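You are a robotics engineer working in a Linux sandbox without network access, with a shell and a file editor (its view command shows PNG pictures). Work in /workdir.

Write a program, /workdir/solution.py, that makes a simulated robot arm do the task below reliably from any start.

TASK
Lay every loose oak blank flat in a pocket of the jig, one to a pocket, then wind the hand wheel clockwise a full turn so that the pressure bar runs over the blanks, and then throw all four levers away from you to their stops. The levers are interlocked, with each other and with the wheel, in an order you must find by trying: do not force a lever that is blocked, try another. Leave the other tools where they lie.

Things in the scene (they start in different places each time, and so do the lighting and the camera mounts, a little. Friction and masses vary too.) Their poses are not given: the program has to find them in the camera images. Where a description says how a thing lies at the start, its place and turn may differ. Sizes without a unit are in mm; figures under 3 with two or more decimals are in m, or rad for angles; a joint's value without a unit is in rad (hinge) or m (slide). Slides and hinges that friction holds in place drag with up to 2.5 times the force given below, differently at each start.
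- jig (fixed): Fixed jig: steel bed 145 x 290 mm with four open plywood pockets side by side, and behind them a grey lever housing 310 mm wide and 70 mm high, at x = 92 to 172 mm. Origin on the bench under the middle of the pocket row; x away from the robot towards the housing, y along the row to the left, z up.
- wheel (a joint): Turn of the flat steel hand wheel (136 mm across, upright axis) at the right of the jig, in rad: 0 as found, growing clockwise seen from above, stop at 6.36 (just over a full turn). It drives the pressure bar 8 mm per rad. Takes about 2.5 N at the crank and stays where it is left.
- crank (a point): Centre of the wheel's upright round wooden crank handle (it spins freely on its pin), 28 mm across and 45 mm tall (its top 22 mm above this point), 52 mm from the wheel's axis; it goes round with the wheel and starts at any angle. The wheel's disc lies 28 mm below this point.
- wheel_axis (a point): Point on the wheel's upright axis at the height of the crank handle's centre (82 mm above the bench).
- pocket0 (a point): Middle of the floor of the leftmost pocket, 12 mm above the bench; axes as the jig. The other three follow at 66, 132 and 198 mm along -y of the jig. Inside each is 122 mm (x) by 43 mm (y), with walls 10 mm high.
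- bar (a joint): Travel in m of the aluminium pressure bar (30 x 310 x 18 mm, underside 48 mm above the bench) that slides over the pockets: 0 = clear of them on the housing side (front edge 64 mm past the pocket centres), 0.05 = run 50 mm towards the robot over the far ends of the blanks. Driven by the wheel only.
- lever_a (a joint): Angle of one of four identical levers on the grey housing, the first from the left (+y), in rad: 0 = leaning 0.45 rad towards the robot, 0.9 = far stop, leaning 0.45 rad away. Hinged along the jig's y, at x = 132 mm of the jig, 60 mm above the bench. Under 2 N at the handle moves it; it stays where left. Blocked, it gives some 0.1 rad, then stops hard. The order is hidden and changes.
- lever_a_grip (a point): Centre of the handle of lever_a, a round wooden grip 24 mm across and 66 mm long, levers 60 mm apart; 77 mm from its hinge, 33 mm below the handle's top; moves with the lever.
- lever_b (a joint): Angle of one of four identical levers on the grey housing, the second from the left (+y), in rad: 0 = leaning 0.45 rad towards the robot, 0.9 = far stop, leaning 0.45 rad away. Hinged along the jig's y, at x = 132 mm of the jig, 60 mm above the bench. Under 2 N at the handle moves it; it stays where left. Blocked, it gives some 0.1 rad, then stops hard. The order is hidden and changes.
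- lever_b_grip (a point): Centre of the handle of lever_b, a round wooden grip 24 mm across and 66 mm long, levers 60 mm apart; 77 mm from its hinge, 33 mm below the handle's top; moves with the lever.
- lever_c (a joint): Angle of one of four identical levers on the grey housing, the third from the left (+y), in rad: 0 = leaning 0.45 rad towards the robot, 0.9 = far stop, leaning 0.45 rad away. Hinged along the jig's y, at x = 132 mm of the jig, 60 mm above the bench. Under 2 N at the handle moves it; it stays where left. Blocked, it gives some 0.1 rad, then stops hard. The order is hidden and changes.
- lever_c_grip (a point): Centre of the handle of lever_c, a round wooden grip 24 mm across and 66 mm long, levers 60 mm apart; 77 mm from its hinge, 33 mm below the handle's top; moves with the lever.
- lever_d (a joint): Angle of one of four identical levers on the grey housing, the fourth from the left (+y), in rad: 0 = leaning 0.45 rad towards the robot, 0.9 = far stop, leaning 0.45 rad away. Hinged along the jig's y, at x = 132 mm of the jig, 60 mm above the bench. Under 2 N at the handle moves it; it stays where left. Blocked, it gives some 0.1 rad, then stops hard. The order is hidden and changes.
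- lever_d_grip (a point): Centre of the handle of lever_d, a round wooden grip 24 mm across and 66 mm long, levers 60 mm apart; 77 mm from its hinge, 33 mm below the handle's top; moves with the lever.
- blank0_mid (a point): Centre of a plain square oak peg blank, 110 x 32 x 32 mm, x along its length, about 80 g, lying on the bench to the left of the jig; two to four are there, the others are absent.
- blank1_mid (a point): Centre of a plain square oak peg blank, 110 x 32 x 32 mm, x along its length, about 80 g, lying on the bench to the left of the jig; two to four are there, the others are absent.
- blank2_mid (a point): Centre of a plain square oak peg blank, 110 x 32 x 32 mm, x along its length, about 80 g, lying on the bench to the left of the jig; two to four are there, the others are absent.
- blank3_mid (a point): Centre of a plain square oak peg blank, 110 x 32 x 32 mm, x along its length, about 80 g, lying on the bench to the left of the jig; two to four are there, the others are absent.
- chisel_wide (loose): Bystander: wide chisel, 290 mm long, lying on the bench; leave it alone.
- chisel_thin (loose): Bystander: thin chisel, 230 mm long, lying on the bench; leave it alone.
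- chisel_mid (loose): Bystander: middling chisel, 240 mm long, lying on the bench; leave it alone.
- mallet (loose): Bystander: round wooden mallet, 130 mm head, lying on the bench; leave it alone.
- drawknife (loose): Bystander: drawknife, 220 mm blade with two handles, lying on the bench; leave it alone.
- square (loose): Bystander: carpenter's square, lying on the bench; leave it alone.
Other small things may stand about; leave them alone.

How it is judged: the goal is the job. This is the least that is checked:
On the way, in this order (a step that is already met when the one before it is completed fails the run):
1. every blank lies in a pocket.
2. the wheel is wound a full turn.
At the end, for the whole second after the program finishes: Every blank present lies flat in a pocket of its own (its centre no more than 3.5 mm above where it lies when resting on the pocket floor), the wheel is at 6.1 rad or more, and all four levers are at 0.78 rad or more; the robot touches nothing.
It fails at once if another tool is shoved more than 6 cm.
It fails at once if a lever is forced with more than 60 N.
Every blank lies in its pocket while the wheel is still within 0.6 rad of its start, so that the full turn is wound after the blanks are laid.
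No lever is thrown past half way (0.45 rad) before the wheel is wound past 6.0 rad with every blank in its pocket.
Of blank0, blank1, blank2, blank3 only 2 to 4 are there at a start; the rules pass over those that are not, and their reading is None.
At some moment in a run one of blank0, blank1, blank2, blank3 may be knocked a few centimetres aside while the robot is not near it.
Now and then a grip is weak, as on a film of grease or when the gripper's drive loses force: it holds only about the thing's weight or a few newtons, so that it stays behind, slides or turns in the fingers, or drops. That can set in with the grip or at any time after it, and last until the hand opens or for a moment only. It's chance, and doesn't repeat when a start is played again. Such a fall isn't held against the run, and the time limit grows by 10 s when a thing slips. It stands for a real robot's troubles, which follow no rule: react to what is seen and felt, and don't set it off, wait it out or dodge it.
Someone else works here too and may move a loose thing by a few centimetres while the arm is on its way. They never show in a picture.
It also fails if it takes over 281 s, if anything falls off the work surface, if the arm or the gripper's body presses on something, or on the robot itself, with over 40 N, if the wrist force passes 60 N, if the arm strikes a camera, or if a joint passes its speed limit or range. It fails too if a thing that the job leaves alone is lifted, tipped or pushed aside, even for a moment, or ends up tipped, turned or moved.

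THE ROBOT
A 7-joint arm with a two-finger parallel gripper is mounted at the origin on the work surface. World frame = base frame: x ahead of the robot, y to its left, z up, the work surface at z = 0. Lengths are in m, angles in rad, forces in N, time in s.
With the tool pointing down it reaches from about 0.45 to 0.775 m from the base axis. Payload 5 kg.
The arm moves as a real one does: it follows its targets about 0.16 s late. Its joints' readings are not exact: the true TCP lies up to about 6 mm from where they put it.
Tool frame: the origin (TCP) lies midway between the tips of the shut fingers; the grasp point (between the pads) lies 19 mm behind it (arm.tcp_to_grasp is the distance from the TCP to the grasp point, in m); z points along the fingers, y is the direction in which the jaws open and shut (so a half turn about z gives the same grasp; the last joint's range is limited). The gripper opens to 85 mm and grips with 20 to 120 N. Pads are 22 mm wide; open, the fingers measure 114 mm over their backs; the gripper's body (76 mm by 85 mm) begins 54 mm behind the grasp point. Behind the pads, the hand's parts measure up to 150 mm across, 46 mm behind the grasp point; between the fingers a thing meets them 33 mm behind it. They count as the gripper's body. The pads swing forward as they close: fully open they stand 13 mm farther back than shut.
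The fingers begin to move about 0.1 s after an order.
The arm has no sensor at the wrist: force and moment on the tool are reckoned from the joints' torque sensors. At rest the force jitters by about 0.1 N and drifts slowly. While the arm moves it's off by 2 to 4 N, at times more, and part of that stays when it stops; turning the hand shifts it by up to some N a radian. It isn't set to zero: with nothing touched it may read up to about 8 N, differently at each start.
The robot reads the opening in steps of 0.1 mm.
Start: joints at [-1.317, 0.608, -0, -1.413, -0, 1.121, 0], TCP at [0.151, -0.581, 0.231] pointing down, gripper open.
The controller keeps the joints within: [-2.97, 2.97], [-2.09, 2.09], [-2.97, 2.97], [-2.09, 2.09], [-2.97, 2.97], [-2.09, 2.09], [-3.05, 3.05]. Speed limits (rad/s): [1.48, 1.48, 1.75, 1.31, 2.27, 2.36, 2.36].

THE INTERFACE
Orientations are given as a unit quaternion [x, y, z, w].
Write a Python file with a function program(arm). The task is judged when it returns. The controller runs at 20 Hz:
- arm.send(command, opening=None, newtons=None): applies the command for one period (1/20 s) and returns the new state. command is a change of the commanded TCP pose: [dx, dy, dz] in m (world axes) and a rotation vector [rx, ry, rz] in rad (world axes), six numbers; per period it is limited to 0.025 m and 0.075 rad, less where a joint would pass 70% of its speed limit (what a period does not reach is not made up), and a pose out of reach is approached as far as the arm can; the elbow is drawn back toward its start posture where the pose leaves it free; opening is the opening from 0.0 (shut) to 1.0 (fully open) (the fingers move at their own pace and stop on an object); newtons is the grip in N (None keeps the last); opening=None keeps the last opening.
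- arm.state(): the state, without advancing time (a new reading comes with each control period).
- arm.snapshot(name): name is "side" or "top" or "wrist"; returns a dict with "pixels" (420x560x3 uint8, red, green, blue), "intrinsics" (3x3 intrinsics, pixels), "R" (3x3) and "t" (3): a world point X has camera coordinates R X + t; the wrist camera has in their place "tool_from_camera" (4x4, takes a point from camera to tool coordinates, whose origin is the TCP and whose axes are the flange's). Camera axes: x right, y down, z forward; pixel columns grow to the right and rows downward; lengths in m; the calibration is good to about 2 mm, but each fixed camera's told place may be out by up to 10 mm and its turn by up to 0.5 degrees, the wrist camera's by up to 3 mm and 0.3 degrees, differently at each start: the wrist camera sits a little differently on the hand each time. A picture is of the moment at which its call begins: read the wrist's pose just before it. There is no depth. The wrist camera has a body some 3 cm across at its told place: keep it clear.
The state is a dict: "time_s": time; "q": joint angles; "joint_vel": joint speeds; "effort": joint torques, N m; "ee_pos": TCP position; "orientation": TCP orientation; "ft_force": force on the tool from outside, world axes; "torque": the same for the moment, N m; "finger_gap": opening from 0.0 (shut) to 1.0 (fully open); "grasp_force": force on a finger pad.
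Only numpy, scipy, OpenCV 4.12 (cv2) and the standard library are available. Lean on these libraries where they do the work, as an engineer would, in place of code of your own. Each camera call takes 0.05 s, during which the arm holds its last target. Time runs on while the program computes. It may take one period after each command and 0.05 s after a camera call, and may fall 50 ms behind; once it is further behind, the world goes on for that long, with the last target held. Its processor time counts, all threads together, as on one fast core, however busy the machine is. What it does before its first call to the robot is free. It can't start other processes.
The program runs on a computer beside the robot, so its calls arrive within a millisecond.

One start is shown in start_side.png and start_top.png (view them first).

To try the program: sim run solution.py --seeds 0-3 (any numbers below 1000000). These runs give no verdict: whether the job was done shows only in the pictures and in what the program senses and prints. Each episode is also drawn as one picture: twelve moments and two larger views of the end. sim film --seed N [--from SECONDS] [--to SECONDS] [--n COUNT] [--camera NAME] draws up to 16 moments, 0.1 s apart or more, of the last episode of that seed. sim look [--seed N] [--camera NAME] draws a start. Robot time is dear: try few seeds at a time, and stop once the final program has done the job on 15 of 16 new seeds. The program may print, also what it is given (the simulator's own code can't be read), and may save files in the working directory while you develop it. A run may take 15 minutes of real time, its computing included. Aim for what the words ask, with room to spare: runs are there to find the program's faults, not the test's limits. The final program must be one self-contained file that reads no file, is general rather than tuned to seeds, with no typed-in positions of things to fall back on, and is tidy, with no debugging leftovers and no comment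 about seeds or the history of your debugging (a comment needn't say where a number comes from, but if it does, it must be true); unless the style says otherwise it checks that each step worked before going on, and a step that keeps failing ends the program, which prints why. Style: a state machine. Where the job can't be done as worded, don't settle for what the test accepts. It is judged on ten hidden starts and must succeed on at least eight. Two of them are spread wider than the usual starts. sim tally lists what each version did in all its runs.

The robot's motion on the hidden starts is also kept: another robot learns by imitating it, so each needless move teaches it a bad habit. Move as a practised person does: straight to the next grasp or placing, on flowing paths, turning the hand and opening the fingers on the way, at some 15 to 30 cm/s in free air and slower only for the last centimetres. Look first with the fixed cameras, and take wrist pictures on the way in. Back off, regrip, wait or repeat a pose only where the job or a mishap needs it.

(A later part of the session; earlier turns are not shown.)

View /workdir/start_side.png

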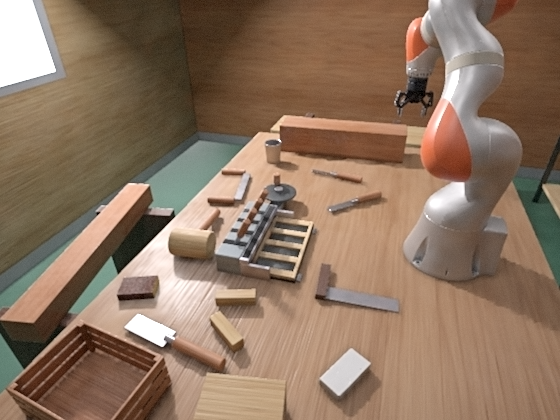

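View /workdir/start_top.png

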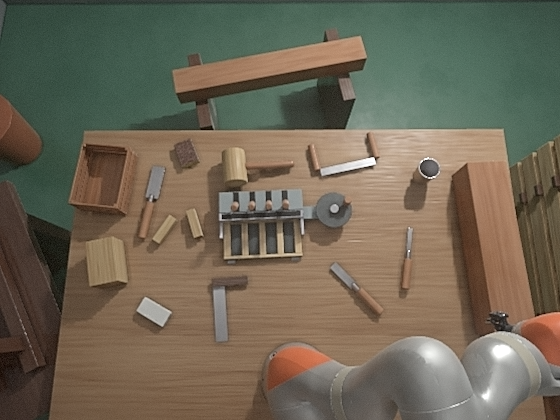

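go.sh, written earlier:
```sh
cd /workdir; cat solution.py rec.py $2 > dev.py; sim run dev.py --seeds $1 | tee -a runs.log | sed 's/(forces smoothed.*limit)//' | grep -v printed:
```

```bash
cd /workdir && sed -n 1,520p solution.py
```

```bash
cd /workdir && sed -n '520,$p' solution.py
```

```bash
cd /workdir && cat t14.py go.sh; grep -n -A14 "1002" f1.log | head -60; sim tally | tail -20
```

```text
"""Lay the oak blanks in the jig, wind the hand wheel, then throw the levers.

The top camera gives the layout, wrist pictures taken on the way in refine it,
and the state machine in Job does the work. Lengths are in m, angles in rad.
A pose is [x, y, z, yaw]; the hand always points down, and its yaw is the
direction from the TCP to the wrist camera.
"""
from collections import Counter, deque, namedtuple
from itertools import product

import cv2
import numpy as np
from scipy.optimize import least_squares
from scipy.spatial.transform import Rotation

cv2.setNumThreads(1)

# Sizes of the parts. A blank's pose is that of the middle of its top face.
BLANK_LENGTH, BLANK_SIDE = 0.110, 0.032
POCKET_Y = (0.099, 0.033, -0.033, -0.099)
POCKET_LENGTH, POCKET_WIDTH = 0.122, 0.043
FLOOR_Z, WALL_Z = 0.012, 0.022
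BLANK_LEVELS = BLANK_SIDE + np.array([0, FLOOR_Z, WALL_Z])  # on the bench, in a pocket, on walls
JIG_BLOCKS = (  # x from, x to, y from, y to, height
    (-0.073, 0.073, -0.145, 0.145, WALL_Z),  # bed
    (0.064, 0.172, -0.155, 0.155, 0.070),    # bar and housing
    (0.002, 0.092, 0.145, 0.156, 0.048),     # rails of the bar
    (0.002, 0.092, -0.156, -0.145, 0.048),
)
DISC_RADIUS, DISC_Z = 0.068, 0.054
CRANK_THROW, CRANK_RADIUS, CRANK_FOOT_Z, CRANK_TOP_Z = 0.052, 0.014, 0.060, 0.104
BEVEL = 0.001  # round parts look this much smaller
WHEEL_STOP = 6.36
BAR_OUT_X, BAR_TOP_Z = 0.028, 0.066  # middle of the bar's top when the wheel is at its stop
LEVER_Y = (0.090, 0.030, -0.030, -0.090)
HINGE_X, HINGE_Z = 0.132, 0.060
LEVER_LENGTH, LEVER_RADIUS, LEVER_LEAN, LEVER_STOP = 0.110, 0.012, 0.45, 0.9

# The search for blanks: cell sizes for the top and the wrist camera, and turns.
COARSE, FINE = 0.0032, 0.0016
SURE = 0.68  # score above which an outline is taken for a blank
ALL_YAWS = np.linspace(0, np.pi, 36, endpoint=False)

# The hand.
FULL_GAP, PAD_HALF_WIDTH, FINGER_THICKNESS, OPEN_SETBACK = 0.085, 0.011, 0.0145, 0.013
TIGHT_GAP, BLANK_GAP, WIDE_GAP, CRANK_GAP, PUSH_GAP = 0.039, 0.045, 0.058, 0.042, 0.004
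BLANK_NEWTONS, CRANK_NEWTONS = 20, 50    # a blank that meets something slides in the fingers
LEVER_NEWTONS = 16                       # a lever that resists this much is blocked or at its stop
BLANK_DEPTH, CRANK_DEPTH = 0.018, 0.021  # TCP below the top of the thing gripped

# The arm.
PERIOD = 0.05
# Share of each of the latest commands, newest first, in the hand's pose.
LAG = np.array([0, 0.213, 0.281, 0.207, 0.128, 0.074, 0.042, 0.024, 0.014, 0.007, 0.005, 0.005])
SMOOTHING = 6                 # periods over which a path's corners are rounded
NEAREST, FARTHEST = 0.416, 0.80
TWIST_RANGE = 3.0             # of the last joint
FAST, STEADY, NEARING, SLOW, FEELING, CREEP = 0.28, 0.16, 0.11, 0.07, 0.03, 0.016  # m/s
CARRY_Z, TRAVEL_Z, CLEAR_Z = 0.088, 0.125, 0.205  # with a blank, without, above the levers
HOVER_Z = 0.18                # over the crank
GATE_Y = 0.215                # where the lane along the pockets begins, left of the jig
TRIES = 6

# A way to take a blank; offset is the TCP's distance beyond its middle, away from the camera.
Grasp = namedtuple("Grasp", "cost pose offset gap cramped")


class Failure(Exception):
    """A step cannot be done; the message says why."""


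# ---------------------------------------------------------------- geometry

def wrap(angle, period=2 * np.pi):
    return (angle + period / 2) % period - period / 2


def beyond(value, slack):
    """The part of a value that lies outside plus or minus slack."""
    return value - np.clip(value, -slack, slack)


def about_z(yaw):
    c, s = np.cos(yaw), np.sin(yaw)
    return np.array([[c, -s, 0], [s, c, 0], [0, 0, 1]])


def to_world(pose, points):
    return np.asarray(points) @ about_z(pose[3]).T + pose[:3]


def to_local(pose, points):
    return (np.asarray(points) - pose[:3]) @ about_z(pose[3])


def heading(angle):
    """Horizontal unit vector(s) at the given angle(s)."""
    return np.stack([np.cos(angle), np.sin(angle), np.zeros_like(angle)], -1)


def azimuth(point):
    return np.arctan2(point[1], point[0])


def apart(a, b):
    """Horizontal distance."""
    return np.hypot(a[0] - b[0], a[1] - b[1])


def at_height(pose, z):
    return np.array([pose[0], pose[1], z, pose[3]])


def edge_samples(segments, step):
    """Points along straight edges, clear of the corners, and their tangents."""
    points, tangents = [], []
    for a, b in np.asarray(segments, float):
        length = np.linalg.norm(b - a)
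        share = np.linspace(0.15, 0.85, max(6, int(length / step)))
        points.append(a + share[:, None] * (b - a))
        tangents.append(np.tile((b - a) / length, (len(share), 1)))
    return np.vstack(points), np.vstack(tangents)


def rectangle(length, width, centre=(0, 0, 0)):
    """The sides of a level rectangle, anticlockwise seen from above."""
    corners = np.array([[1, 1, 0], [-1, 1, 0], [-1, -1, 0], [1, -1, 0]])
    corners = corners * [length / 2, width / 2, 0] + centre
    return list(zip(corners, np.roll(corners, -1, 0)))


def lattice(xs, ys, zs):
    """All points with the given coordinates."""
    return np.stack(np.meshgrid(xs, ys, zs, indexing="ij"), -1).reshape(-1, 3)


def blank_corners(blank, margin):
    x, y = BLANK_LENGTH / 2 + margin, BLANK_SIDE / 2 + margin
    return to_world(blank, lattice((-x, x), (-y, y), (-BLANK_SIDE, 0)))


def jig_height(jig, points):
    """Height of the jig above the bench under each point."""
    x, y, _ = np.moveaxis(to_local(jig, points), -1, 0)
    return np.max([h * ((x > x0) & (x < x1) & (y > y0) & (y < y1))
                   for x0, x1, y0, y1, h in JIG_BLOCKS], axis=0)


# ------------------------------------------------------------------ vision

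class View:
    """A picture, its camera's pose in the world, and a mask of the usable pixels."""

    def __init__(self, pixels, intrinsics, rotation, shift):
        self.rgb = pixels.astype(np.float32)
        self.matrix, self.offset = intrinsics @ rotation, intrinsics @ shift
        self.eye = -rotation.T @ shift
        self.usable = np.zeros(pixels.shape[:2], np.float32)
        self.usable[2:-2, 2:-2] = 1

    def project(self, points):
        p = points @ self.matrix.T + self.offset
        return p[..., :2] / np.maximum(p[..., 2:], 1e-3)

    def hide(self, corners):
        """Mask the pixels covered by a convex body."""
        hull = cv2.convexHull(np.round(self.project(corners)).astype(np.int32))
        cv2.fillConvexPoly(self.usable, hull, 0)

    def at_level(self, pose, z):
        """A pose slid along the line of sight to the height z."""
        return np.r_[self.eye + (pose[:3] - self.eye) * (self.eye[2] - z) / (self.eye[2] - pose[2]), pose[3]]

    def flank(self, pose, points, tangents):
        """How much shows of the upright face below each edge, as a share of its height."""
        sight = to_local(pose, self.eye) - points
        return (sight * np.cross(tangents, [0, 0, 1])).sum(axis=1) / sight[:, 2]

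    def colours(self, points):
        """Colours at a 2-D array of world points, and which of them are in sight."""
        uv = self.project(points)
        return sample(self.rgb, uv), sample(self.usable, uv) > 0.99

    def plan(self, pose, half, step):
        """Plan view of the level plane through pose: columns along its x, rows along its y."""
        n = int(round(half / step))
        corner = to_world(pose, [-n * step, -n * step, 0])
        homography = np.c_[self.matrix @ about_z(pose[3])[:, :2] * step,
                           self.matrix @ corner + self.offset]
        rgb, usable = (cv2.warpPerspective(image, homography, (2 * n + 1, 2 * n + 1),
                                           flags=cv2.INTER_LINEAR | cv2.WARP_INVERSE_MAP)
                       for image in (self.rgb, self.usable))
        return rgb, usable > 0.99


def sample(image, uv):
    return cv2.remap(image, uv.astype(np.float32), None, cv2.INTER_LINEAR)


def warmth(rgb):
    return (rgb[..., 0] - rgb[..., 2]) / (rgb[..., 0] + 10)


def woodiness(rgb):
    """About 1 on wood and 0 on metal or grey paint."""
    return np.clip((warmth(rgb) - 0.08) / 0.18, 0, 1)


def yellowness(rgb):
    """Hue of wood, from 0 (red) to 1 (yellow)."""
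    return np.clip((rgb[..., 1] - rgb[..., 2]) / np.maximum(rgb[..., 0] - rgb[..., 2], 8), 0, 1)


def redness(rgb):
    return np.log((rgb[..., 0] + 5) / (rgb[..., 1] + 5))


def oakness(rgb, oak):
    """Rises from the background to a blank's top.

    Against the bench it is enough that oak is paler and yellower. Against the
    jig's plywood, give the redness of the blank itself as oak.
    """
    paleness = np.log(rgb[..., 0] + rgb[..., 1] + 20)
    if oak is None:
        return paleness + 1.5 * yellowness(rgb) * woodiness(rgb)
    return paleness - 5 * np.minimum(np.abs(redness(rgb) - oak), 0.15)


def fit_edges(view, image, model, start, spread, reaches, contrast):
    """Fit a model's edges to the picture.

    model(parameters) gives points on the edges and their tangents. In a
    one-channel image the brighter side is on the tangent's left; in a colour
    image any step counts. spread is the prior uncertainty of the parameters
    and reaches the search distances, in pixels, of the successive rounds.
    Returns the parameters and, per point, whether it is in sight and on an edge.
    """
    start, spread = np.array(start, float), np.array(spread)
    image = cv2.GaussianBlur(image, (0, 0), 1.0)
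    scaled = np.zeros(len(start))
    for reach in reaches:
        points, tangents = model(start + scaled * spread)
        uv = view.project(points)
        along = view.project(points + 1e-3 * tangents) - uv
        normal = along[:, ::-1] * [1, -1] / np.linalg.norm(along, axis=1, keepdims=True)
        steps = np.arange(-reach, reach + 0.1, 0.25)
        line = uv[:, None] + steps[:, None] * normal[:, None]
        rise = sample(image, line + normal[:, None]) - sample(image, line - normal[:, None])
        if rise.ndim == 3:
            rise = np.linalg.norm(rise, axis=2)
        best = np.argmax(rise * np.exp(-0.3 * (steps / reach) ** 2), axis=1)
        rows = np.arange(len(uv))
        in_sight = sample(view.usable, line).min(axis=1) > 0.99
        found = in_sight & (rise[rows, best] > contrast)
        edge = line[rows, best]

        def miss(x):
            return ((view.project(model(start + x * spread)[0]) - edge) * normal).sum(axis=1)

        scaled = least_squares(lambda x: np.r_[0.5 * np.arcsinh(2 * miss(x)) * found, x],
                               scaled, ftol=1e-3, max_nfev=12).x
    on_edge = found & (np.abs(miss(scaled)) < 1.5)
    return start + scaled * spread, in_sight, on_edge


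def calibrate_wrist(shot):
    """Correct the wrist camera's told place from the outline of the open fingers."""
    mount = np.array(shot["tool_from_camera"])
    inverse = np.linalg.inv(mount)
    view = View(shot["pixels"], shot["intrinsics"], inverse[:3, :3], inverse[:3, 3])
    x, y, z = 0.0099, FULL_GAP / 2, -0.0152  # corner of a pad's visible outline
    outline = np.array([[[-x, y, z - 0.025], [-x, y, z - 0.005]],
                        [[-0.8 * x, y, z], [0.8 * x, y, z]],
                        [[x, y + 0.001, z], [x, y + 0.007, z]]])
    points, tangents = edge_samples([*outline, *outline[:, ::-1] * [1, -1, 1]], 0.002)
    error, _, on_edge = fit_edges(view, view.rgb[..., 0], lambda e: (points - e, tangents),
                                  np.zeros(3), [0.003] * 3, (12, 5, 3), 8)
    if on_edge.mean() > 0.7:
        mount[:3, 3] += error
    return mount


def match_jig(view, guess, half, turns):
    """Find the jig's pattern of wood and steel near a guess; returns its pose and score."""
    step, n = 0.004, 42
    x, y = np.meshgrid(*[np.arange(-n, n + 1) * step] * 2)
    bed = (np.abs(y) < 0.14) & (x > -0.085) & (x < 0.066)
    pockets = (np.abs(x) < POCKET_LENGTH / 2) & (
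        np.abs(y[..., None] - POCKET_Y).min(axis=-1) < POCKET_WIDTH / 2)
    housing = (np.abs(y) < 0.155) & (x > 0.085) & (x < 0.165)
    template = (1.0 * bed - 2.0 * pockets - 0.3 * housing).astype(np.float32)
    template /= np.abs(template).sum()
    matches = []
    for turn in turns:
        frame = guess + [0, 0, WALL_Z, turn]
        rgb, usable = view.plan(frame, half + n * step, step)
        scores = cv2.matchTemplate((2 * woodiness(rgb) - 1) * usable, template, cv2.TM_CCORR)
        _, score, _, cell = cv2.minMaxLoc(scores)
        offset = (np.array(cell) - len(scores) // 2) * step
        matches.append((np.r_[to_world(frame, [*offset, -WALL_Z]), frame[3]], score))
    return max(matches, key=lambda match: match[1])


def fit_jig(view, guess, spread, reaches):
    """Refine the jig's pose on the pockets' rims; None if too little of them is seen."""
    rims = [side[::-1] for y in POCKET_Y
            for side in rectangle(POCKET_LENGTH, POCKET_WIDTH, (0, y, WALL_Z))]
    points, tangents = edge_samples(rims, 0.005)
    # A rim is sharp only where little of its wall shows. The near rims are
    # used even so, halfway down the wall, as the bar may hide the far ones.
    sharp = view.flank(guess, points, tangents) < 0.12
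    near, far = (np.isclose(points[:, 0], side * POCKET_LENGTH / 2) for side in (-1, 1))
    points[~sharp, 2] = (FLOOR_Z + WALL_Z) / 2
    used = near | (sharp & ~far)
    points, tangents = points[used], tangents[used]
    pose, in_sight, on_edge = fit_edges(
        view, view.rgb[..., 0] - view.rgb[..., 2],
        lambda p: (to_world(p, points), tangents @ about_z(p[3]).T), guess, spread, reaches, 4)
    return pose if on_edge.sum() >= max(12, 0.5 * in_sight.sum()) else None


def match_blanks(view, centre, half, step, yaws, least, oak):
    """Outlines of a blank's top in the level plane through centre, as (pose, score), best first."""
    n = int(round(half / step))
    rgb, usable = view.plan(np.r_[centre[:3], 0], half, step)
    image = cv2.GaussianBlur(oakness(rgb, oak), (0, 0), 0.7)
    usable = cv2.erode(usable.astype(np.uint8), np.ones((5, 5), np.uint8))
    gx, gy = (cv2.Sobel(image, cv2.CV_32F, *order) * usable / 4 for order in ((1, 0), (0, 1)))
    norm = np.sqrt(gx ** 2 + gy ** 2 + 0.1 ** 2)
    gx, gy = gx / norm, gy / norm
    a, b = int(round(BLANK_LENGTH / 2 / step)), int(round(BLANK_SIDE / 2 / step))
    play = np.ones((round(COARSE / step),) * 2, np.uint8)
    peaks = []
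    for yaw in yaws:
        c, s = float(np.cos(yaw)), float(np.sin(yaw))
        turn = cv2.getRotationMatrix2D((n, n), np.degrees(yaw), 1)
        ends = cv2.blur(cv2.warpAffine(c * gx + s * gy, turn, image.shape), (1, 2 * b - 1))
        sides = cv2.blur(cv2.warpAffine(c * gy - s * gx, turn, image.shape), (2 * a - 1, 1))
        left, right = cv2.dilate(sides, play)[:-2 * b, a:-a], cv2.dilate(-sides, play)[2 * b:, a:-a]
        back, front = cv2.dilate(ends, play)[b:-b, :-2 * a], cv2.dilate(-ends, play)[b:-b, 2 * a:]
        weakest = np.minimum(np.minimum(left, right), np.minimum(back, front))
        score = 0.22 * (left + right) + 0.13 * (back + front) + 0.3 * weakest
        if score.max() > least:
            for row, col in np.argwhere((score > least) & (score == cv2.dilate(score, None))):
                place = to_world(np.r_[centre[:3], yaw], [(col + a - n) * step, (row + b - n) * step, 0])
                peaks.append((np.r_[place, yaw], float(score[row, col])))
    return distinct(peaks)


def distinct(matches):
    """Keep the best of each group of overlapping outlines."""
    kept = []
    for pose, score in sorted(matches, key=lambda match: -match[1]):
        offsets = (np.abs(to_local(other, pose[:3])) for other, _ in kept)
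        if all(x > 0.8 * BLANK_LENGTH or y > 0.8 * BLANK_SIDE for x, y, _ in offsets):
            kept.append((pose, score))
    return kept


def patch(view, pose, xs, ys):
    """Colours in sight on a grid in a pose's level plane."""
    rgb, in_sight = view.colours(to_world(pose, lattice(xs, ys, [0]))[None])
    return rgb[in_sight]


def top_colours(view, blank):
    return patch(view, blank, np.linspace(-0.045, 0.045, 15), (-0.008, 0, 0.008))


def find_blanks(view, centre, half, step, oak=None):
    """Likely blanks whose tops lie near the level of centre, as (pose, score)."""
    blanks = []
    for pose, score in match_blanks(view, centre, half, step, ALL_YAWS, 0.5, oak):
        top = top_colours(view, pose)
        if len(top) == 0 or woodiness(top).mean() < 0.7:
            continue
        beside = patch(view, pose, np.linspace(-0.07, 0.07, 15), (-0.045, -0.035, 0.035, 0.045))
        beside = beside[woodiness(beside) > 0.9]
        if oak is None and len(beside):  # oak is yellower than the bench, tool handles are redder
            score += 2 * np.clip(np.median(yellowness(top)) - np.median(yellowness(beside)), -0.04, 0.04)
        blanks.append((pose, score))
    return blanks


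def fit_blank(view, guess, height_spread, oak):
    """Refine a blank's pose on the outline of its top; None if the outline is not there."""
    points, tangents = edge_samples(rectangle(BLANK_LENGTH, BLANK_SIDE), 0.004)
    # A lit flank merges with the top. Its edge is taken halfway down if the
    # height is known, and else left out, as it would falsify the height.
    sharp = view.flank(guess, points, tangents) < 0.04
    if sharp.mean() > 0.8 and height_spread == 0:
        points[~sharp, 2] = -BLANK_SIDE / 2
    elif sharp.mean() > 0.8:
        points, tangents = points[sharp], tangents[sharp]
    pose, in_sight, on_edge = fit_edges(
        view, oakness(view.rgb, oak), lambda p: (to_world(p, points), tangents @ about_z(p[3]).T),
        guess, (0.003, 0.003, height_spread, 0.05), (5, 3), 0.02)
    return pose if on_edge.sum() >= max(20, 0.5 * in_sight.sum()) else None


def find_clutter(view, blank):
    """Points beside a blank, at fingertip height, where the colour is not the bench's."""
    grid = np.arange(-0.09, 0.091, 0.003)
    local = lattice(grid, grid, [-0.012]).reshape(len(grid), len(grid), 3)
    points = to_world(blank, local)
    rgb, in_sight = view.colours(points)
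    rgb = cv2.GaussianBlur(rgb, (3, 3), 0)
    in_sight = cv2.erode(in_sight.astype(np.uint8), None) > 0
    tint = np.dstack([yellowness(rgb) / 0.05, warmth(rgb) / 0.1])
    odd = np.linalg.norm(tint - np.median(tint[in_sight], axis=0), axis=2) > 1
    return points[odd & in_sight & (np.abs(local[..., 1]) > BLANK_SIDE / 2 + 0.006)]


def match_wheel(view, jig):
    """The wheel's axis: the middle of the disc of steel to the right of the jig."""
    step, n = 0.003, 30
    radius = np.hypot(*np.meshgrid(*[np.arange(-n, n + 1) * step] * 2))
    template = np.where(radius < DISC_RADIUS, -1, radius < n * step).astype(np.float32)
    frame = np.r_[to_world(jig, [0.05, -0.3, DISC_Z]), jig[3]]
    rgb, usable = view.plan(frame, 0.2, step)
    scores = cv2.matchTemplate((2 * woodiness(rgb) - 1) * usable, template, cv2.TM_CCORR)
    _, score, _, cell = cv2.minMaxLoc(scores / np.abs(template).sum())
    offset = (np.array(cell) - len(scores) // 2) * step
    return to_world(frame, [*offset, -DISC_Z]) if score > 0.4 else None


def crank_outline(view, foot):
    """Points and tangents of the crank's outline, from its foot: both sides and the far rim."""
    away = azimuth(foot - view.eye)
    turns = np.r_[[-np.pi / 2] * 10, np.linspace(-np.pi / 2, np.pi / 2, 24), [np.pi / 2] * 10]
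    side = np.linspace(CRANK_FOOT_Z + 0.005, CRANK_TOP_Z - BEVEL, 10)
    heights = np.r_[side, [side[-1]] * 24, side[::-1]]
    outward = heading(away + turns)
    return (CRANK_RADIUS - BEVEL) * outward + np.outer(heights, [0, 0, 1]), np.cross([0, 0, 1], outward)


def match_crank(view, axis):
    """The bearing at which wood of the crank's shape stands on the disc, and the share of wood."""
    bearings = np.linspace(0, 2 * np.pi, 180, endpoint=False)
    feet = axis + CRANK_THROW * heading(bearings)[:, None]
    outline, _ = crank_outline(view, axis)

    def wood(points):
        rgb, in_sight = view.colours(feet + points)
        return np.where(in_sight, woodiness(rgb), 0.5).mean(axis=1)

    inside, outside = (wood(outline * [scale, scale, 1]) for scale in (0.8, 1.2))
    base = wood(0.6 * CRANK_RADIUS * heading(bearings[::15]) + [0, 0, CRANK_FOOT_Z + 0.005])
    best = np.argmax(inside + base - 0.5 * outside)
    return bearings[best], inside[best]


def fit_wheel(view, axis):
    """The wheel's axis and the crank's bearing from it; None if they are not made out."""
    ring = heading(np.linspace(0, 2 * np.pi, 60, endpoint=False))
    rim = (DISC_RADIUS - BEVEL) * ring + [0, 0, DISC_Z]
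    for image, reaches, contrast in ((woodiness(view.rgb), (18, 8), 0.1), (view.rgb, (5, 3), 6)):
        axis, in_sight, on_edge = fit_edges(view, image, lambda p: (p + rim, np.cross(ring, [0, 0, 1])),
                                            axis, (0.005, 0.005, 0), reaches, contrast)
    bearing, share = match_crank(view, axis)
    if on_edge.sum() < max(12, 0.4 * in_sight.sum()) or share < 0.7:
        return None
    foot = axis + CRANK_THROW * heading(bearing)
    outline, tangents = crank_outline(view, foot)
    foot, _, on_edge = fit_edges(view, view.rgb, lambda p: (p + outline, tangents),
                                 foot, (0.002, 0.002, 0), (6, 3), 6)
    if on_edge.mean() < 0.4 or abs(apart(foot, axis) - CRANK_THROW) > 0.005:
        return None
    return axis, azimuth(foot - axis)


# ------------------------------------------------------------------ motion

def elbow_angle(pose):
    """The bend of the elbow, whose speed limit binds when the hand moves in or out."""
    upper, fore = 0.42, 0.40
    span_squared = pose[0] ** 2 + pose[1] ** 2 + (pose[2] - 0.06) ** 2
    return np.arccos(np.clip((span_squared - upper ** 2 - fore ** 2) / (2 * upper * fore), -1, 1))


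def twist(pose):
    """The last joint's angle with the elbow upright."""
    return azimuth(pose) - pose[3]


class Hand:
    """Moves the hand: a lead point runs along straight lines and the smoothed command follows.

    A move returns when the lead point arrives, so successive moves flow into
    each other; settle() waits for the hand itself.
    """

    def __init__(self, arm):
        self.arm = arm
        self.state = arm.state()
        self.lead = np.r_[self.position, azimuth(self.axes[:, 0])]
        self.trail = deque([self.lead] * SMOOTHING, SMOOTHING)
        self.commands = np.tile(self.lead, (len(LAG), 1))  # newest first
        self.wanted_gap, self.newtons = FULL_GAP, BLANK_NEWTONS
        self.mount = calibrate_wrist(arm.snapshot("wrist"))

    @property
    def position(self):
        return np.array(self.state["ee_pos"])

    @property
    def axes(self):
        return Rotation.from_quat(self.state["orientation"]).as_matrix()

    @property
    def pose(self):
        yaw = self.commands[0, 3]
        return np.r_[self.position, yaw + wrap(azimuth(self.axes[:, 0]) - yaw)]

    @property
    def force(self):
        return np.array(self.state["ft_force"])

    @property
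```

```text
    @property
    def gap(self):
        return self.state["finger_gap"] * FULL_GAP

    def step(self, touching=False):
        """Run one control period."""
        self.trail.append(self.lead)
        target = np.mean(self.trail, axis=0)
        radius = np.hypot(*target[:2])
        target[:2] *= np.clip(radius, NEAREST, FARTHEST) / radius
        change = target - self.commands[0]
        change /= max(1, np.linalg.norm(change[:3]) / 0.018, abs(change[3]) / 0.073)
        upright = 0.1 * np.cross(self.axes[:, 2], [0, 0, -1]) * (not touching)
        before = self.state["time_s"]
        self.state = self.arm.send([*change[:3], *upright[:2], change[3]],
                                   self.wanted_gap / FULL_GAP, self.newtons)
        held = max(0, round((self.state["time_s"] - before) / PERIOD) - 1)
        last = self.commands[0]
        self.commands = np.vstack([last + change, *[last] * held, self.commands])[:len(LAG)]
        if not touching:
            # Motion that the controller cut short is noticed here and sent again.
            error = self.pose - LAG @ self.commands
            slack = np.array([0.0005, 0.0005, 0.0005, 0.004])
            self.commands += 0.5 * beyond(error, slack)

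    def move(self, goal, speed, stop=None, touching=False):
        """Lead the hand to goal; returns False if stop() ended the move early."""
        while not np.allclose(self.lead, goal, atol=1e-6):
            way = goal - self.lead
            probe = self.lead + 0.01 * way
            duration = max(np.linalg.norm(way[:3]) / speed, abs(way[3]) / 1.35,
                           100 * abs(twist(probe) - twist(self.lead)) / 1.5,
                           100 * abs(elbow_angle(probe) - elbow_angle(self.lead)) / 0.8)
            self.lead = self.lead + way * min(1, PERIOD / duration)
            self.step(touching)
            if stop and stop():
                return False
        return True

    def settle(self, stop=None, touching=False, within=0.001):
        """Let the hand catch up with the lead point; returns False if stop() came first."""
        for _ in range(SMOOTHING + len(LAG)):
            error = self.pose - self.lead
            if np.linalg.norm(error[:3]) < within and abs(error[3]) < 0.02:
                break
            self.step(touching)
            if stop and stop():
                return False
        return True

    def halt(self, relief=(0, 0, 0)):
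        """Stop at once, relief away from where the hand is."""
        self.lead = self.pose + np.r_[relief, 0]
        self.trail.extend([self.lead] * SMOOTHING)

    def shift(self, offset):
        """Displace the path without the delay of smoothing."""
        self.trail.extend([pose + np.r_[offset, 0] for pose in self.trail])

    def resistance(self, direction, newtons):
        """A test for a force against direction, beyond what is read now."""
        rest = self.force
        return lambda: (rest - self.force) @ direction > newtons

    def lower(self, goal, speed, stop=lambda: False):
        """Go down to goal, to a touch or until stop(); returns by how much the hand falls short."""
        touched = self.resistance([0, 0, -1], 8)

        def ended():
            return touched() or stop()

        if not (self.move(goal, speed, ended) and self.settle(ended)):
            self.halt([0, 0, 0.0025])
        return self.position[2] - goal[2]

    def grip(self):
        """Close the fingers until they stand still."""
        self.wanted_gap = 0
        for period in range(30):
            before = self.gap
            self.step(touching=True)
            if period > 3 and before - self.gap < 0.0003:
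                break

    def release(self, gap):
        self.wanted_gap = gap
        for _ in range(20):
            if self.gap > gap - 0.005:
                break
            self.step(touching=True)

    def holds(self, width):
        return abs(self.gap - width) < 0.005 and self.state["grasp_force"] > 5

    def look(self):
        """A wrist picture with the hand masked out."""
        state = self.arm.state()
        shot = self.arm.snapshot("wrist")
        axes, position = Rotation.from_quat(state["orientation"]).as_matrix(), state["ee_pos"]
        rotation = (axes @ self.mount[:3, :3]).T
        view = View(shot["pixels"], shot["intrinsics"], rotation,
                    -rotation @ (axes @ self.mount[:3, 3] + position))
        y = state["finger_gap"] * FULL_GAP / 2
        tip = -OPEN_SETBACK * state["finger_gap"] ** 2
        parts = (lattice((-0.012, 0.012), (y - 0.001, y + 0.010), (tip, tip - 0.04)),
                 lattice((-0.012, 0.012), (y, y + 0.017), (tip - 0.012, tip - 0.04)),
                 lattice((-0.017, 0.017), (y - 0.001, 0.075), (tip - 0.036, -0.1)),
                 lattice((-0.02, 0.02), (0, 0.045), (-0.085, -0.1)))
        for part in parts:
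            for side in (1, -1):
                view.hide(part * [1, side, 1] @ axes.T + position)
        return view


# ------------------------------------------------------------------ the job

def pusher_x(angle, height):
    """Jig x of the TCP when fingers with their tips at height touch a lever at angle."""
    lean = angle - LEVER_LEAN
    if lean < 0:  # the rim of the handle's top meets the fingers
        face = LEVER_LENGTH * np.sin(lean) - LEVER_RADIUS * np.cos(lean)
    else:         # the fingertips meet the handle's side
        face = (height - HINGE_Z) * np.tan(lean) - LEVER_RADIUS / np.cos(lean)
    return HINGE_X + face - PAD_HALF_WIDTH


class Job:
    """The state machine. Each state is a method that returns the next state."""

    def __init__(self, arm):
        self.arm = arm
        self.hand = Hand(arm)
        self.setbacks = Counter()
        self.jig = None
        self.top_error = np.zeros(3)  # from the top camera's world to the arm's
        self.jig_turn = None          # hand's yaw from the jig's: the camera keeps off the levers
        self.loose = []               # poses of the blanks still to lay, the next one first
        self.filled = set()           # pockets that hold a blank
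        self.pocket = None            # pocket for the blank in hand
        self.grasp = None             # of that blank
        self.oak = None               # its redness
        self.clutter = np.empty((0, 3))  # points on the things around it
        self.went_in = False          # that blank was lowered into its pocket without a touch
        self.axis = None              # of the wheel
        self.crank_start = None       # bearing of the crank as found
        self.wound = 0                # the wheel's angle
        self.winding_begun = self.stop_felt = False
        self.rest_force = None        # as read just before the crank is gripped
        self.levers_left = set(LEVER_Y)
        self.levers_blocked = set()   # since the last lever was thrown

    def run(self):
        state = self.survey
        try:
            while state:
                state = state()
            print("Done: blanks laid, wheel wound, levers thrown.")
        except Failure as failure:
            self.hand.halt()
            self.hand.step()
            print(f"Stopped in state '{state.__name__}': {failure}.")

    def retry(self, state, reason, tries=TRIES):
        """Go on with state after a setback, unless the same one keeps coming."""
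        key = reason, len(self.filled)
        self.setbacks[key] += 1
        if self.setbacks[key] >= tries:
            raise Failure(f"{reason} ({tries} times)")
        print(f"{self.hand.state['time_s']:.1f} s: {reason}")
        return state

    # Places and paths

    @property
    def lay_yaw(self):
        return self.jig[3] + self.jig_turn

    def other_blanks(self):
        return self.loose[1:] + [self.seat(pocket) for pocket in self.filled]

    def over_jig(self, x, y, z):
        """Hand pose at a point of the jig's frame."""
        return np.r_[to_world(self.jig, [x, y, z]), self.lay_yaw]

    def seat(self, pocket):
        """Pose of a blank in the middle of a pocket."""
        return np.r_[to_world(self.jig, [0, POCKET_Y[pocket], FLOOR_Z + BLANK_SIDE]), self.jig[3]]

    def pocket_holding(self, blank, proud):
        """The pocket in which a blank lies, seen at most proud too high, or None."""
        for pocket in range(len(POCKET_Y)):
            x, y, z = to_local(self.seat(pocket), blank[:3])
            skew = abs(wrap(blank[3] - self.jig[3], np.pi)) * BLANK_LENGTH / 2
            if abs(x) < 0.009 and abs(y) + skew < 0.0075 and z < proud:
                return pocket
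        return None

    def pocket_below(self):
        """The pocket in which the next blank, seen from straight above, already lies flat."""
        blank = self.loose[0]
        return self.pocket_holding(blank, 0.0025) if apart(blank, self.hand.position) < 0.02 else None

    def next_pocket(self):
        """Use the pockets nearest the blanks, farthest first, so none is carried over another."""
        free = [pocket for pocket in range(len(POCKET_Y)) if pocket not in self.filled]
        if not free:
            raise Failure("there are more blanks than pockets")
        return free[:len(self.loose)][-1]

    def travel(self, goal, stop=None):
        """Go to goal, by the gate if the way leads into or out of the lane before the levers."""
        hand, start = self.hand, self.hand.lead
        start_in, goal_in = (to_local(self.jig, p[:3])[1] < 0.16 for p in (start, goal))
        if start_in != goal_in:
            inner, outer = (start, goal) if start_in else (goal, start)
            (x0, y0, _), (x1, y1, _) = (to_local(self.jig, p[:3]) for p in (inner, outer))
            y = min(GATE_Y, y1)
            gate = self.over_jig(min(0.005, np.interp(y, (y0, y1), (x0, x1))), y, 0)
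            share = apart(gate, inner) / (apart(gate, inner) + apart(gate, outer))
            gate[2:] = goal[2], inner[3] + np.clip(share * (outer[3] - inner[3]), -0.7, 0.7)
            if not hand.move(gate, FAST, stop):
                return False
        return hand.move(goal, FAST, stop)

    def can_reach(self, pose):
        """Whether the arm can take a low pose, with hand and camera clear of the levers."""
        # Near the laying yaw the elbow makes up what the last joint lacks.
        twist_range = TWIST_RANGE + 0.45 * (abs(pose[3] - self.lay_yaw) < 0.5)
        x, y, _ = to_local(pose, to_world(self.jig, [[0.085, y, 0] for y in LEVER_Y])).T
        at_levers = (np.hypot(x - 0.075, y + 0.01) < 0.05) | ((abs(x) < 0.05) & (abs(y) < 0.085))
        return (abs(twist(pose)) < twist_range and not at_levers.any()
                and NEAREST - 0.004 < np.hypot(*pose[:2]) < FARTHEST)

    def ground_under(self, pose, gap):
        """The highest point of the bench, the jig and the other blanks under the fingers."""
        across = gap / 2 + np.linspace(0, FINGER_THICKNESS, 3)
        tips = to_world(pose, lattice((-0.013, 0, 0.013), (*across, *-across), [0]))
        ground = self.jig[2] + jig_height(self.jig, tips).max()
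        for other in self.other_blanks():
            x, y, _ = np.abs(to_local(other, tips)).T
            if np.any((x < BLANK_LENGTH / 2) & (y < BLANK_SIDE / 2)):
                ground = max(ground, other[2])
        return ground

    def clutter_under(self, pose, gap):
        """How many points of clutter, less a few strays, lie under the fingertips."""
        x, y, _ = np.abs(to_local(pose, self.clutter)).T
        return max(0, np.sum((x < 0.014) & (y < gap / 2 + 0.011)) - 2)

    def plan_grasp(self):
        """The best Grasp of the next blank, or None."""
        blank = self.loose[0]
        on_bench = self.on_bench(blank)
        if on_bench:
            gaps, depth = (BLANK_GAP, TIGHT_GAP), BLANK_DEPTH
        else:  # it may be tilted, and its height is less sure
            gaps, depth = (WIDE_GAP, BLANK_GAP, TIGHT_GAP), BLANK_DEPTH + 0.004
        # A pocket too near the robot is served by gripping the blank beyond its middle.
        least = min(0.025, NEAREST + 0.002 - np.hypot(*self.seat(self.next_pocket())[:2]))
        offsets = np.unique(np.maximum(np.linspace(-0.04, 0.02, 13), least))
        yaws = self.lay_yaw + wrap(blank[3] - self.lay_yaw, np.pi) + np.pi * np.array([-1, 0, 1])
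        options = []
        for yaw, offset in product(yaws, offsets):
            pose = np.r_[blank[:3] - offset * heading(yaw) - [0, 0, depth], yaw]
            cost = 200 * abs(offset) + abs(yaw - self.lay_yaw) + 5 * abs(beyond(twist(pose), TWIST_RANGE))
            options += [(cost + 2 * rank, pose, offset, gap) for rank, gap in enumerate(gaps)]
        best = None
        for cost, pose, offset, gap in sorted(options, key=lambda option: option[0]):
            if (best is None or cost < best.cost) and self.can_reach(pose):
                lift = max(0, self.ground_under(pose, gap) + 0.001 - pose[2])
                clutter = self.clutter_under(pose, gap)
                cost += 700 * lift + clutter
                if lift < depth - 0.005 and (best is None or cost < best.cost):
                    cramped = lift > 0 or clutter > 0 or gap == TIGHT_GAP or not on_bench
                    best = Grasp(cost, pose + [0, 0, lift, 0], offset, gap, cramped)
        return best

    def choose_grasp(self):
        """Put a blank that can be taken first in line, and return its Grasp."""
        for _ in self.loose:
            if grasp := self.plan_grasp():
                return grasp
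            self.loose = self.loose[1:] + self.loose[:1]
        raise Failure("a blank lies where the hand cannot take it")

    # Looking

    def look_from_top(self):
        shot = self.arm.snapshot("top")
        return View(shot["pixels"], shot["intrinsics"], shot["R"], shot["t"] - shot["R"] @ self.top_error)

    def blanks_on_bench(self, top):
        """The blanks to the left of the jig, the nearest first."""
        found = find_blanks(top, to_world(self.jig, [0.03, 0.33, BLANK_SIDE]), 0.42, COARSE)
        blanks = [pose for pose, score in found if score > SURE and jig_height(self.jig, pose[:3]) == 0]
        return sorted(blanks[:len(POCKET_Y)], key=lambda pose: apart(pose, self.jig))

    def on_bench(self, blank):
        """Whether no part of a blank lies on the jig."""
        return not jig_height(self.jig, blank_corners(blank, -0.004)).any()

    def measure_blank(self, view, guess, oak):
        """Fit a blank's pose, at a height that its support allows; None if it is no blank."""
        bench, _, on_walls = self.jig[2] + BLANK_LEVELS
        if self.on_bench(guess):
            blank = fit_blank(view, view.at_level(guess, bench), 0, oak)
            if blank is not None:
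                return blank
        blank = fit_blank(view, guess, 0.005, oak)
        if blank is None or blank[2] < bench - 0.008:
            return None
        if blank[2] > on_walls:  # a tilted blank looks wider, hence higher, than it is
            _, y, _ = to_local(guess, view.at_level(blank, guess[2])[:3])
            return view.at_level(np.r_[to_world(guess, [0, y, 0]), blank[3]], on_walls - 0.003)
< truncated lines 315-369 >
...self.axis) + np.clip(self.lay_yaw - azimuth(self.axis), -2.8, 2.8)
        return np.r_[self.axis + radius * heading(self.crank_start - self.wound) + [0, 0, height], yaw]

    # States

    def survey(self):
        """Find the jig, the wheel and the blanks with the top camera."""
        top = self.look_from_top()
        workspace = np.array([(NEAREST + FARTHEST) / 2, 0, 0, 0])
        rough, score = match_jig(top, workspace, 0.32, np.linspace(-0.6, 0.6, 21))
        self.jig = fit_jig(top, rough, (0.01, 0.01, 0, 0.05), (2, 1.5)) if score > 0.3 else None
        if self.jig is None:
            return self.retry(self.survey, "the jig is not in sight")
        self.axis = match_wheel(top, self.jig)
        if self.axis is None:
            return self.retry(self.survey, "the wheel is not in sight")
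        self.crank_start, _ = match_crank(top, self.axis)
        self.loose = self.blanks_on_bench(top)
        if not self.loose:
            return self.retry(self.survey, "no blank is in sight")
        middle = (self.seat(0) + self.seat(self.next_pocket())) / 2
        self.jig_turn = np.copysign(np.pi, azimuth(middle) - self.jig[3])
        return self.cross_jig

    def cross_jig(self):
        """Swing over the jig towards the blanks and measure it in passing."""
        hand, start = self.hand, self.hand.lead
        end = self.over_jig(0.04, 0.12, CLEAR_Z)
        if grasp := self.plan_grasp():
            end[3] = grasp.pose[3]
        ends = [[np.hypot(*pose[:2]), azimuth(pose), *pose[2:]] for pose in (start, end)]
        periods = max(1.1 * apart(start, end) / FAST, abs(end[3] - start[3]) / 1.3) / PERIOD
        for radius, angle, z, yaw in np.linspace(*ends, int(periods) + 2)[1:]:
            hand.lead = np.r_[radius * heading(angle)[:2], z, yaw]
            hand.step()
        view = hand.look()
        rough, _ = match_jig(view, self.jig, 0.032, [0])
        jig = fit_jig(view, rough, (0.005, 0.005, 0, 0.03), (6, 3))
        if jig is None:
            return self.retry(self.cross_jig, "the wrist camera does not make out the jig")
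        self.top_error = jig[:3] - self.jig[:3]
        self.loose = [blank + np.r_[self.top_error, 0] for blank in self.loose]
        self.axis = to_world(jig, to_local(self.jig, self.axis))
        self.jig = jig
        return self.pick

    def pick(self):
        """Go to the next blank, looking at it on the way down, and grip it."""
        hand = self.hand
        self.pocket = self.next_pocket()
        grasp = self.choose_grasp()
        hand.wanted_gap, hand.newtons = grasp.gap, BLANK_NEWTONS
        self.travel(at_height(grasp.pose, max(TRAVEL_Z, grasp.pose[2] + 0.09)))
        for height, speed, half in ((0.065, STEADY, 0.135), (0.038, NEARING, 0.09)):
            hand.move(grasp.pose + [0, 0, height, 0], speed)
            if apart(hand.position, grasp.pose) > 0.02:  # a finger would hide the blank
                hand.settle(within=0.025)
            if not self.on_bench(self.loose[0]):  # just found; if tilted it may not match from near
                self.sight_blank(self.jig[2] + BLANK_LEVELS, 0.08)
            elif not self.sight_blank([self.jig[2] + BLANK_SIDE], half):
                return self.retry(self.search_widely, "a blank is not where it was")
            if (pocket := self.pocket_below()) is not None:
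                hand.move(at_height(hand.lead, TRAVEL_Z), STEADY)
                return self.count_laid(pocket)
            self.grasp = grasp = self.plan_grasp()
            if grasp is None:
                return self.retry(self.search, "there is no room for the fingers beside a blank")
            hand.wanted_gap = grasp.gap
        if apart(hand.lead, grasp.pose) > 0.003 or abs(hand.lead[3] - grasp.pose[3]) > 0.05:
            hand.move(grasp.pose + [0, 0, 0.038, 0], STEADY)
        if hand.lower(grasp.pose, CREEP if grasp.cramped else SLOW) > 0.006:
            return self.retry(self.search, "the fingers met something beside a blank")
        hand.grip()
        if not BLANK_SIDE - 0.005 < hand.gap < min(POCKET_WIDTH, grasp.gap) - 0.002:
            return self.retry(self.search, "the grip missed a blank")
        return self.lay

    def lay(self):
        """Carry the blank to its pocket, set it down and let go."""
        hand = self.hand
        hang = hand.position[2] - self.loose[0][2] + BLANK_SIDE  # TCP above the blank's underside

        def lost():
            return hand.gap < BLANK_SIDE - 0.005

        def above(z, off_bar=0):
            return self.over_jig(self.grasp.offset - off_bar, POCKET_Y[self.pocket], z)

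        if not (hand.move(at_height(hand.lead, self.jig[2] + CARRY_Z), STEADY, lost)
                and self.travel(above(CARRY_Z, 0.003), lost)
                and hand.move(above(WALL_Z + hang + 0.018, 0.002), NEARING, lost)):
            return self.retry(self.recover, "a blank slipped from the fingers")
        view = hand.look()
        held = hand.pose + np.r_[self.grasp.offset * heading(hand.pose[3])[:2], BLANK_SIDE - hang, 0]
        view.hide(blank_corners(held, 0.003))
        for pocket in self.filled:
            view.hide(blank_corners(self.seat(pocket), 0.005))
        jig = fit_jig(view, self.jig, (0.003, 0.002, 0.001, 0.005), (20, 6, 3))
        if jig is not None:
            hang -= jig[2] - self.jig[2]  # the bench is level with the jig's foot
            self.axis = to_world(jig, to_local(self.jig, self.axis))
            self.jig = jig
        if not hand.move(above(WALL_Z + hang + 0.011), SLOW, lost):
            return self.retry(self.recover, "a blank slipped from the fingers")
        speed = FEELING if self.on_bench(self.loose[0]) else CREEP
        short = hand.lower(above(max(FLOOR_Z + hang, WALL_Z) + 0.002), speed, lost)
        self.went_in = short < 0.003 and not lost()
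        if len(self.loose) > 1:
            hand.wanted_gap = BLANK_GAP
            hand.step(touching=True)
            self.track_waiting_blanks()
        hand.release(BLANK_GAP)
        return self.inspect

    def inspect(self):
        """While the hand rises, check that the blank lies flat in its pocket."""
        hand, seat = self.hand, self.seat(self.pocket)
        hand.move(at_height(hand.lead, TRAVEL_Z), STEADY)
        view = hand.look()
        yaws = seat[3] + np.linspace(-0.08, 0.08, 5)
        for guess, _ in match_blanks(view, seat, 0.075, FINE, yaws, 0.45, self.oak):
            blank = fit_blank(view, guess, 0.005, self.oak)
            if blank is not None:
                off_the_walls = self.went_in and apart(blank, seat) < 0.0037
                if self.pocket_holding(blank, 0.006 if off_the_walls else 0.0025) == self.pocket:
                    return self.count_laid(self.pocket)
        self.loose[0] = seat
        return self.retry(self.search, "a blank is not seen flat in its pocket")

    def count_laid(self, pocket):
        self.filled.add(pocket)
        self.loose.pop(0)
        return self.pick if self.loose else self.pass_pockets

    def recover(self):
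        """Break off the carry after a slip: the blank is somewhere below."""
        hand = self.hand
        self.loose[0] = at_height(hand.pose, self.loose[0][2])
        flung = apart(hand.lead, hand.position) > 0.02
        hand.wanted_gap = BLANK_GAP
        if hand.lead[2] < hand.position[2] - 0.005:
            hand.halt([0, 0, 0.01])
        else:
            hand.lead = at_height(hand.pose, hand.lead[2])
        return self.search_widely if flung else self.search

    def search(self):
        """Rise over the place where a blank went astray and find it again."""
        hand = self.hand
        hand.wanted_gap = max(hand.wanted_gap, TIGHT_GAP)
        if hand.state["grasp_force"] > 5:
            hand.release(BLANK_GAP)
        hand.move(at_height(hand.lead, TRAVEL_Z), STEADY)
        hand.settle(within=0.03)
        if not self.sight_blank(self.jig[2] + BLANK_LEVELS, 0.11):
            return self.search_widely
        pocket = self.pocket_below()
        return self.pick if pocket is None else self.count_laid(pocket)

    def search_widely(self):
        """Look for that blank from higher up, and failing that with the top camera."""
        hand = self.hand
        hand.move(at_height(hand.lead, CLEAR_Z), FAST)
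        hand.move(hand.lead + np.r_[-0.03 * heading(hand.lead[3])[:2], 0.03, 0], FAST)
        hand.settle(within=0.02)
        if self.sight_blank(self.jig[2] + BLANK_LEVELS, 0.2):
            return self.pick
        for blank in self.blanks_on_bench(self.look_from_top()):
            if all(apart(blank, other) > 0.03 for other in self.loose[1:]):
                self.loose[0] = blank
                return self.pick
        raise Failure("a blank has gone out of sight")

    def pass_pockets(self):
        """On the way to the wheel, check that every blank is still in its pocket."""
        hand = self.hand
        hand.wanted_gap = CRANK_GAP
        if to_local(self.jig, hand.lead[:3])[1] > -0.05:
            hand.move(self.over_jig(0.01, -0.05, 0.16), FAST)
        view = hand.look()
        for pocket in sorted(self.filled):
            floor = patch(view, self.seat(pocket) - [0, 0, BLANK_SIDE, 0],
                          np.linspace(-0.044, 0.044, 23), (-0.007, 0, 0.007))
            if np.sum(woodiness(floor) < 0.3) > 4:  # bare steel
                self.filled.remove(pocket)
                self.loose = [self.seat(pocket)]
                hand.move(self.over_jig(0, POCKET_Y[pocket], TRAVEL_Z), STEADY)
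                return self.retry(self.search, "a blank is no longer seen in its pocket")
        hand.move(np.r_[to_world(self.jig, [0.015, -0.165, HOVER_Z]), self.over_crank(0)[3]], FAST)
        return self.take_crank

    def take_crank(self):
        """Go to the crank, make sure that no blank is left on the bench, and grip it."""
        hand = self.hand
        hand.move(self.over_crank(HOVER_Z), FAST)
        hand.move(self.over_crank(CRANK_TOP_Z + 0.035), STEADY)
        if not self.sight_crank():
            return self.retry(self.take_crank, "the wrist camera does not make out the crank")
        hand.move(self.over_crank(CRANK_TOP_Z + 0.015), SLOW)
        if hand.lower(self.over_crank(CRANK_TOP_Z - CRANK_DEPTH), SLOW) > 0.002:
            return self.retry(self.leave_crank, "the fingers met something at the crank")
        self.rest_force = hand.force
        hand.wanted_gap, hand.newtons = 0, CRANK_NEWTONS
        hand.step()
        if not self.winding_begun:
            self.loose = self.blanks_on_bench(self.look_from_top())
            if self.loose:
                return self.retry(self.leave_crank, "a blank is still on the bench")
        hand.grip()
        if not hand.holds(2 * CRANK_RADIUS):
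            return self.retry(self.leave_crank, "the grip missed the crank")
        return self.wind

    def wind(self):
        """Lead the crank clockwise until the stop is felt, yielding to sideways force."""
        hand = self.hand
        drag, yielded = deque([0], 12), np.zeros(3)
        self.winding_begun, self.stop_felt = True, False
        while self.wound < WHEEL_STOP + 0.35 and hand.holds(2 * CRANK_RADIUS):
            rate = np.clip(4 * (WHEEL_STOP - self.wound), 0.3, 1.8)
            self.wound += rate * PERIOD
            radius = CRANK_THROW * (1 + 0.0075 * rate ** 2)  # smoothing and lag shrink the circle
            hand.lead = self.over_crank(CRANK_TOP_Z - CRANK_DEPTH, radius) + np.r_[yielded, 0]
            hand.step(touching=True)
            outward = heading(azimuth(hand.position - yielded - self.axis))
            force = hand.force - self.rest_force
            sideways, against = force @ outward, force @ np.cross([0, 0, 1], outward)
            give = 2e-5 * beyond(sideways, 2) * outward + [0, 0, 3e-6 * beyond(force[2], 3)]
            yielded += give
            hand.shift(give)
            self.stop_felt = self.wound > WHEEL_STOP - 0.2 and against > np.median(drag) + 7
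            if self.stop_felt or np.hypot(sideways, against) > 25:
                break
            drag.append(against)
        hand.halt()
        return self.leave_crank

    def leave_crank(self):
        """Let go, and read the wheel's angle while the hand rises."""
        hand = self.hand
        hand.release(CRANK_GAP)
        hand.move(at_height(hand.lead, HOVER_Z), STEADY)
        if not self.loose:
            if not self.winding_begun:
                return self.take_crank
            if not self.sight_crank():
                hand.settle()
                return self.retry(self.leave_crank, "the wrist camera does not make out the crank")
            if self.wound < WHEEL_STOP - 0.12:
                return self.retry(self.take_crank, "the wheel is short of a full turn")
        hand.move(self.over_jig(0.02, -0.15, 0.165), FAST)
        return self.pick if self.loose else self.try_lever

    def try_lever(self):
        """Press the nearest untried lever lightly, and throw it if it gives."""
        hand, height = self.hand, 0.138
        hand.wanted_gap = PUSH_GAP
        untried = self.levers_left - self.levers_blocked
        if not untried:
            self.levers_blocked.clear()
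            hand.move(hand.lead - np.r_[0.02 * heading(self.jig[3]), 0], STEADY)
            hand.settle()
            return self.retry(self.try_lever, "every remaining lever is blocked", tries=2)
        here = to_local(self.jig, hand.lead[:3])[1]
        y = min(untried, key=lambda y: abs(y - here + 0.005))

        def at(angle, ahead=0):
            return self.over_jig(pusher_x(angle, height) + ahead, y, height)

        if abs(here) < 0.1:
            hand.move(self.over_jig(pusher_x(0, height) - 0.018, here, height), FAST)
        hand.move(at(0, -0.018), 0.8 * FAST)
        hand.move(at(0), SLOW)
        forward = heading(self.jig[3])
        resisted = hand.resistance(forward, LEVER_NEWTONS)
        strokes = ((at(0.21), 0.8 * FEELING), (at(LEVER_STOP, -0.012), STEADY),
                   (at(LEVER_STOP, -0.002), SLOW), (at(LEVER_STOP, 0.012), CREEP))
        stopped = not (all(hand.move(goal, speed, resisted, touching=True) for goal, speed in strokes)
                       and hand.settle(resisted, touching=True))
        reached = to_local(self.jig, hand.position)[0]
        hand.halt(-0.002 * forward)
        if not stopped:
            return self.retry(self.try_lever, "a lever's stop was not felt")
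        if reached > pusher_x(LEVER_STOP - 0.03, height):
            self.levers_left.remove(y)
            self.levers_blocked.clear()
        else:
            self.levers_blocked.add(y)
        return self.try_lever if self.levers_left else self.withdraw

    def withdraw(self):
        """Take the hand off the last lever."""
        hand = self.hand
        hand.move(hand.lead + np.r_[-0.04 * heading(self.jig[3])[:2], 0.05, 0], STEADY)
        hand.settle()
        return None


def program(arm):
    Job(arm).run()
```

```text
from common import *; from solution import *
class A:
    def __init__(s,d): s.d=d
    def state(s): return s.d.get('state')
    def snapshot(s,n): return s.d[n]
o=[]
for s in range(48):
    j=Job(A(load(s))); n=j.survey().__name__; g=[]
    k=len(j.loose)
    for _ in range(k): g.append(j.plan_grasp()); j.loose=j.loose[1:]+j.loose[:1]
    o.append(k); assert n=='cross_jig' and np.any(j.hand.mount!=load(s)['wrist']['tool_from_camera'])
    if any(x is None or x.cramped or abs(x.offset)>1e-6 for x in g): print(s,g)
print(o)
for s in (0,1,2,3,4,5,6,7,8,9,11,13,14,15,16,17,18,19):
    r=run(s); j.jig=r['jig']; j.top_error=r['err']; j.arm=A(r['end']); a=j.bar_is_out(); j.arm=A(load(s)); print(s,a,j.bar_is_out(),end='; ')
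cd /workdir; cat solution.py rec.py $2 > dev.py; sim run dev.py --seeds $1 | tee -a runs.log | sed 's/(forces smoothed.*limit)//' | grep -v printed:
9:seed 1002: stopped at 27.17 s: the force at the wrist passed 60 N (27.17 s, 0.05 s of it while the program computed)
10-  peaks : {'wrist_N': 60.26, 'joint_speed': 0.56}
11-  printed:
12-    24.9 s: the fingers met something beside a blank
13-    27.1 s: the fingers met something beside a blank
14-seed 1003: ran (57.85 s)
15-  peaks : {'wrist_N': 24.71, 'joint_speed': 0.57}; upsets: ['blank0 was moved 34 mm at 3.6 s', 'blank1 knocked at 10.5 s']
16-  printed:
17-    Done: blanks laid, wheel wound, levers thrown.
18-seed 1004: ran (50.95 s)
19-  peaks : {'wrist_N': 27.03, 'joint_speed': 0.69}; upsets: ['blank0 was moved 32 mm at 3.9 s', 'blank3 knocked at 9.7 s']
20-  printed:
21-    Done: blanks laid, wheel wound, levers thrown.
22-seed 1005: ran (60.35 s, 0.05 s of it while the program computed)
23-  peaks : {'wrist_N': 26.74, 'joint_speed': 0.62}
--
36:seed 1002 drawn, picture: /workdir/pics/film_90_1002.png
37-seed 1003 drawn, picture: /workdir/pics/film_90_1003.png
38-seed 1004 drawn, picture: /workdir/pics/film_90_1004.png
39-seed 1005 drawn, picture: /workdir/pics/film_90_1005.png
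40-seed 1006 drawn, picture: /workdir/pics/film_90_1006.png
41-seed 1007 drawn, picture: /workdir/pics/film_90_1007.png
42-8 run
versions 1-3: 50 runs
version 4, dev.py: 1 runs, on seeds 0; peak wrist force 26 N, highest fall 0 mm, largest shift of a thing to be left alone 0 mm
version 5, dev.py: 4 runs, on seeds 1-4; peak wrist force 51 N, highest fall 1 mm, largest shift of a thing to be left alone 0 mm
version 6, dev.py: 1 runs, on seeds 5; peak wrist force 24 N, highest fall 0 mm, largest shift of a thing to be left alone 0 mm
version 7, dev.py: 4 runs, on seeds 6-9; peak wrist force 23 N, highest fall 0 mm, largest shift of a thing to be left alone 0 mm
version 8, dev.py: 4 runs, on seeds 10-13; peak wrist force 62 N, highest fall 54 mm, largest shift of a thing to be left alone 0 mm
version 9, dev.py: 4 runs, on seeds 11-14; peak wrist force 24 N, highest fall 45 mm, largest shift of a thing to be left alone 0 mm
version 10, dev.py: 5 runs, on seeds 12,15-18; peak wrist force 43 N, highest fall 54 mm, largest shift of a thing to be left alone 0 mm
version 11, dev.py: 4 runs, on seeds 12,15,19-20; peak wrist force 45 N, highest fall 54 mm, largest shift of a thing to be left alone 0 mm
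version 12, dev.py: 1 runs, on seeds 19; peak wrist force 24 N, highest fall 0 mm, largest shift of a thing to be left alone 0 mm
version 13, dev.py: 1 runs, on seeds 15; peak wrist force 26 N, highest fall 31 mm, largest shift of a thing to be left alone 0 mm
version 14, dev.py: 3 runs, on seeds 25-27; peak wrist force 30 N, highest fall 0 mm, largest shift of a thing to be left alone 0 mm
version 15, solution.py as it stands: 8 runs, on seeds 1000-1007; peak wrist force 60 N, highest fall 0 mm, largest shift of a thing to be left alone 0 mm
```

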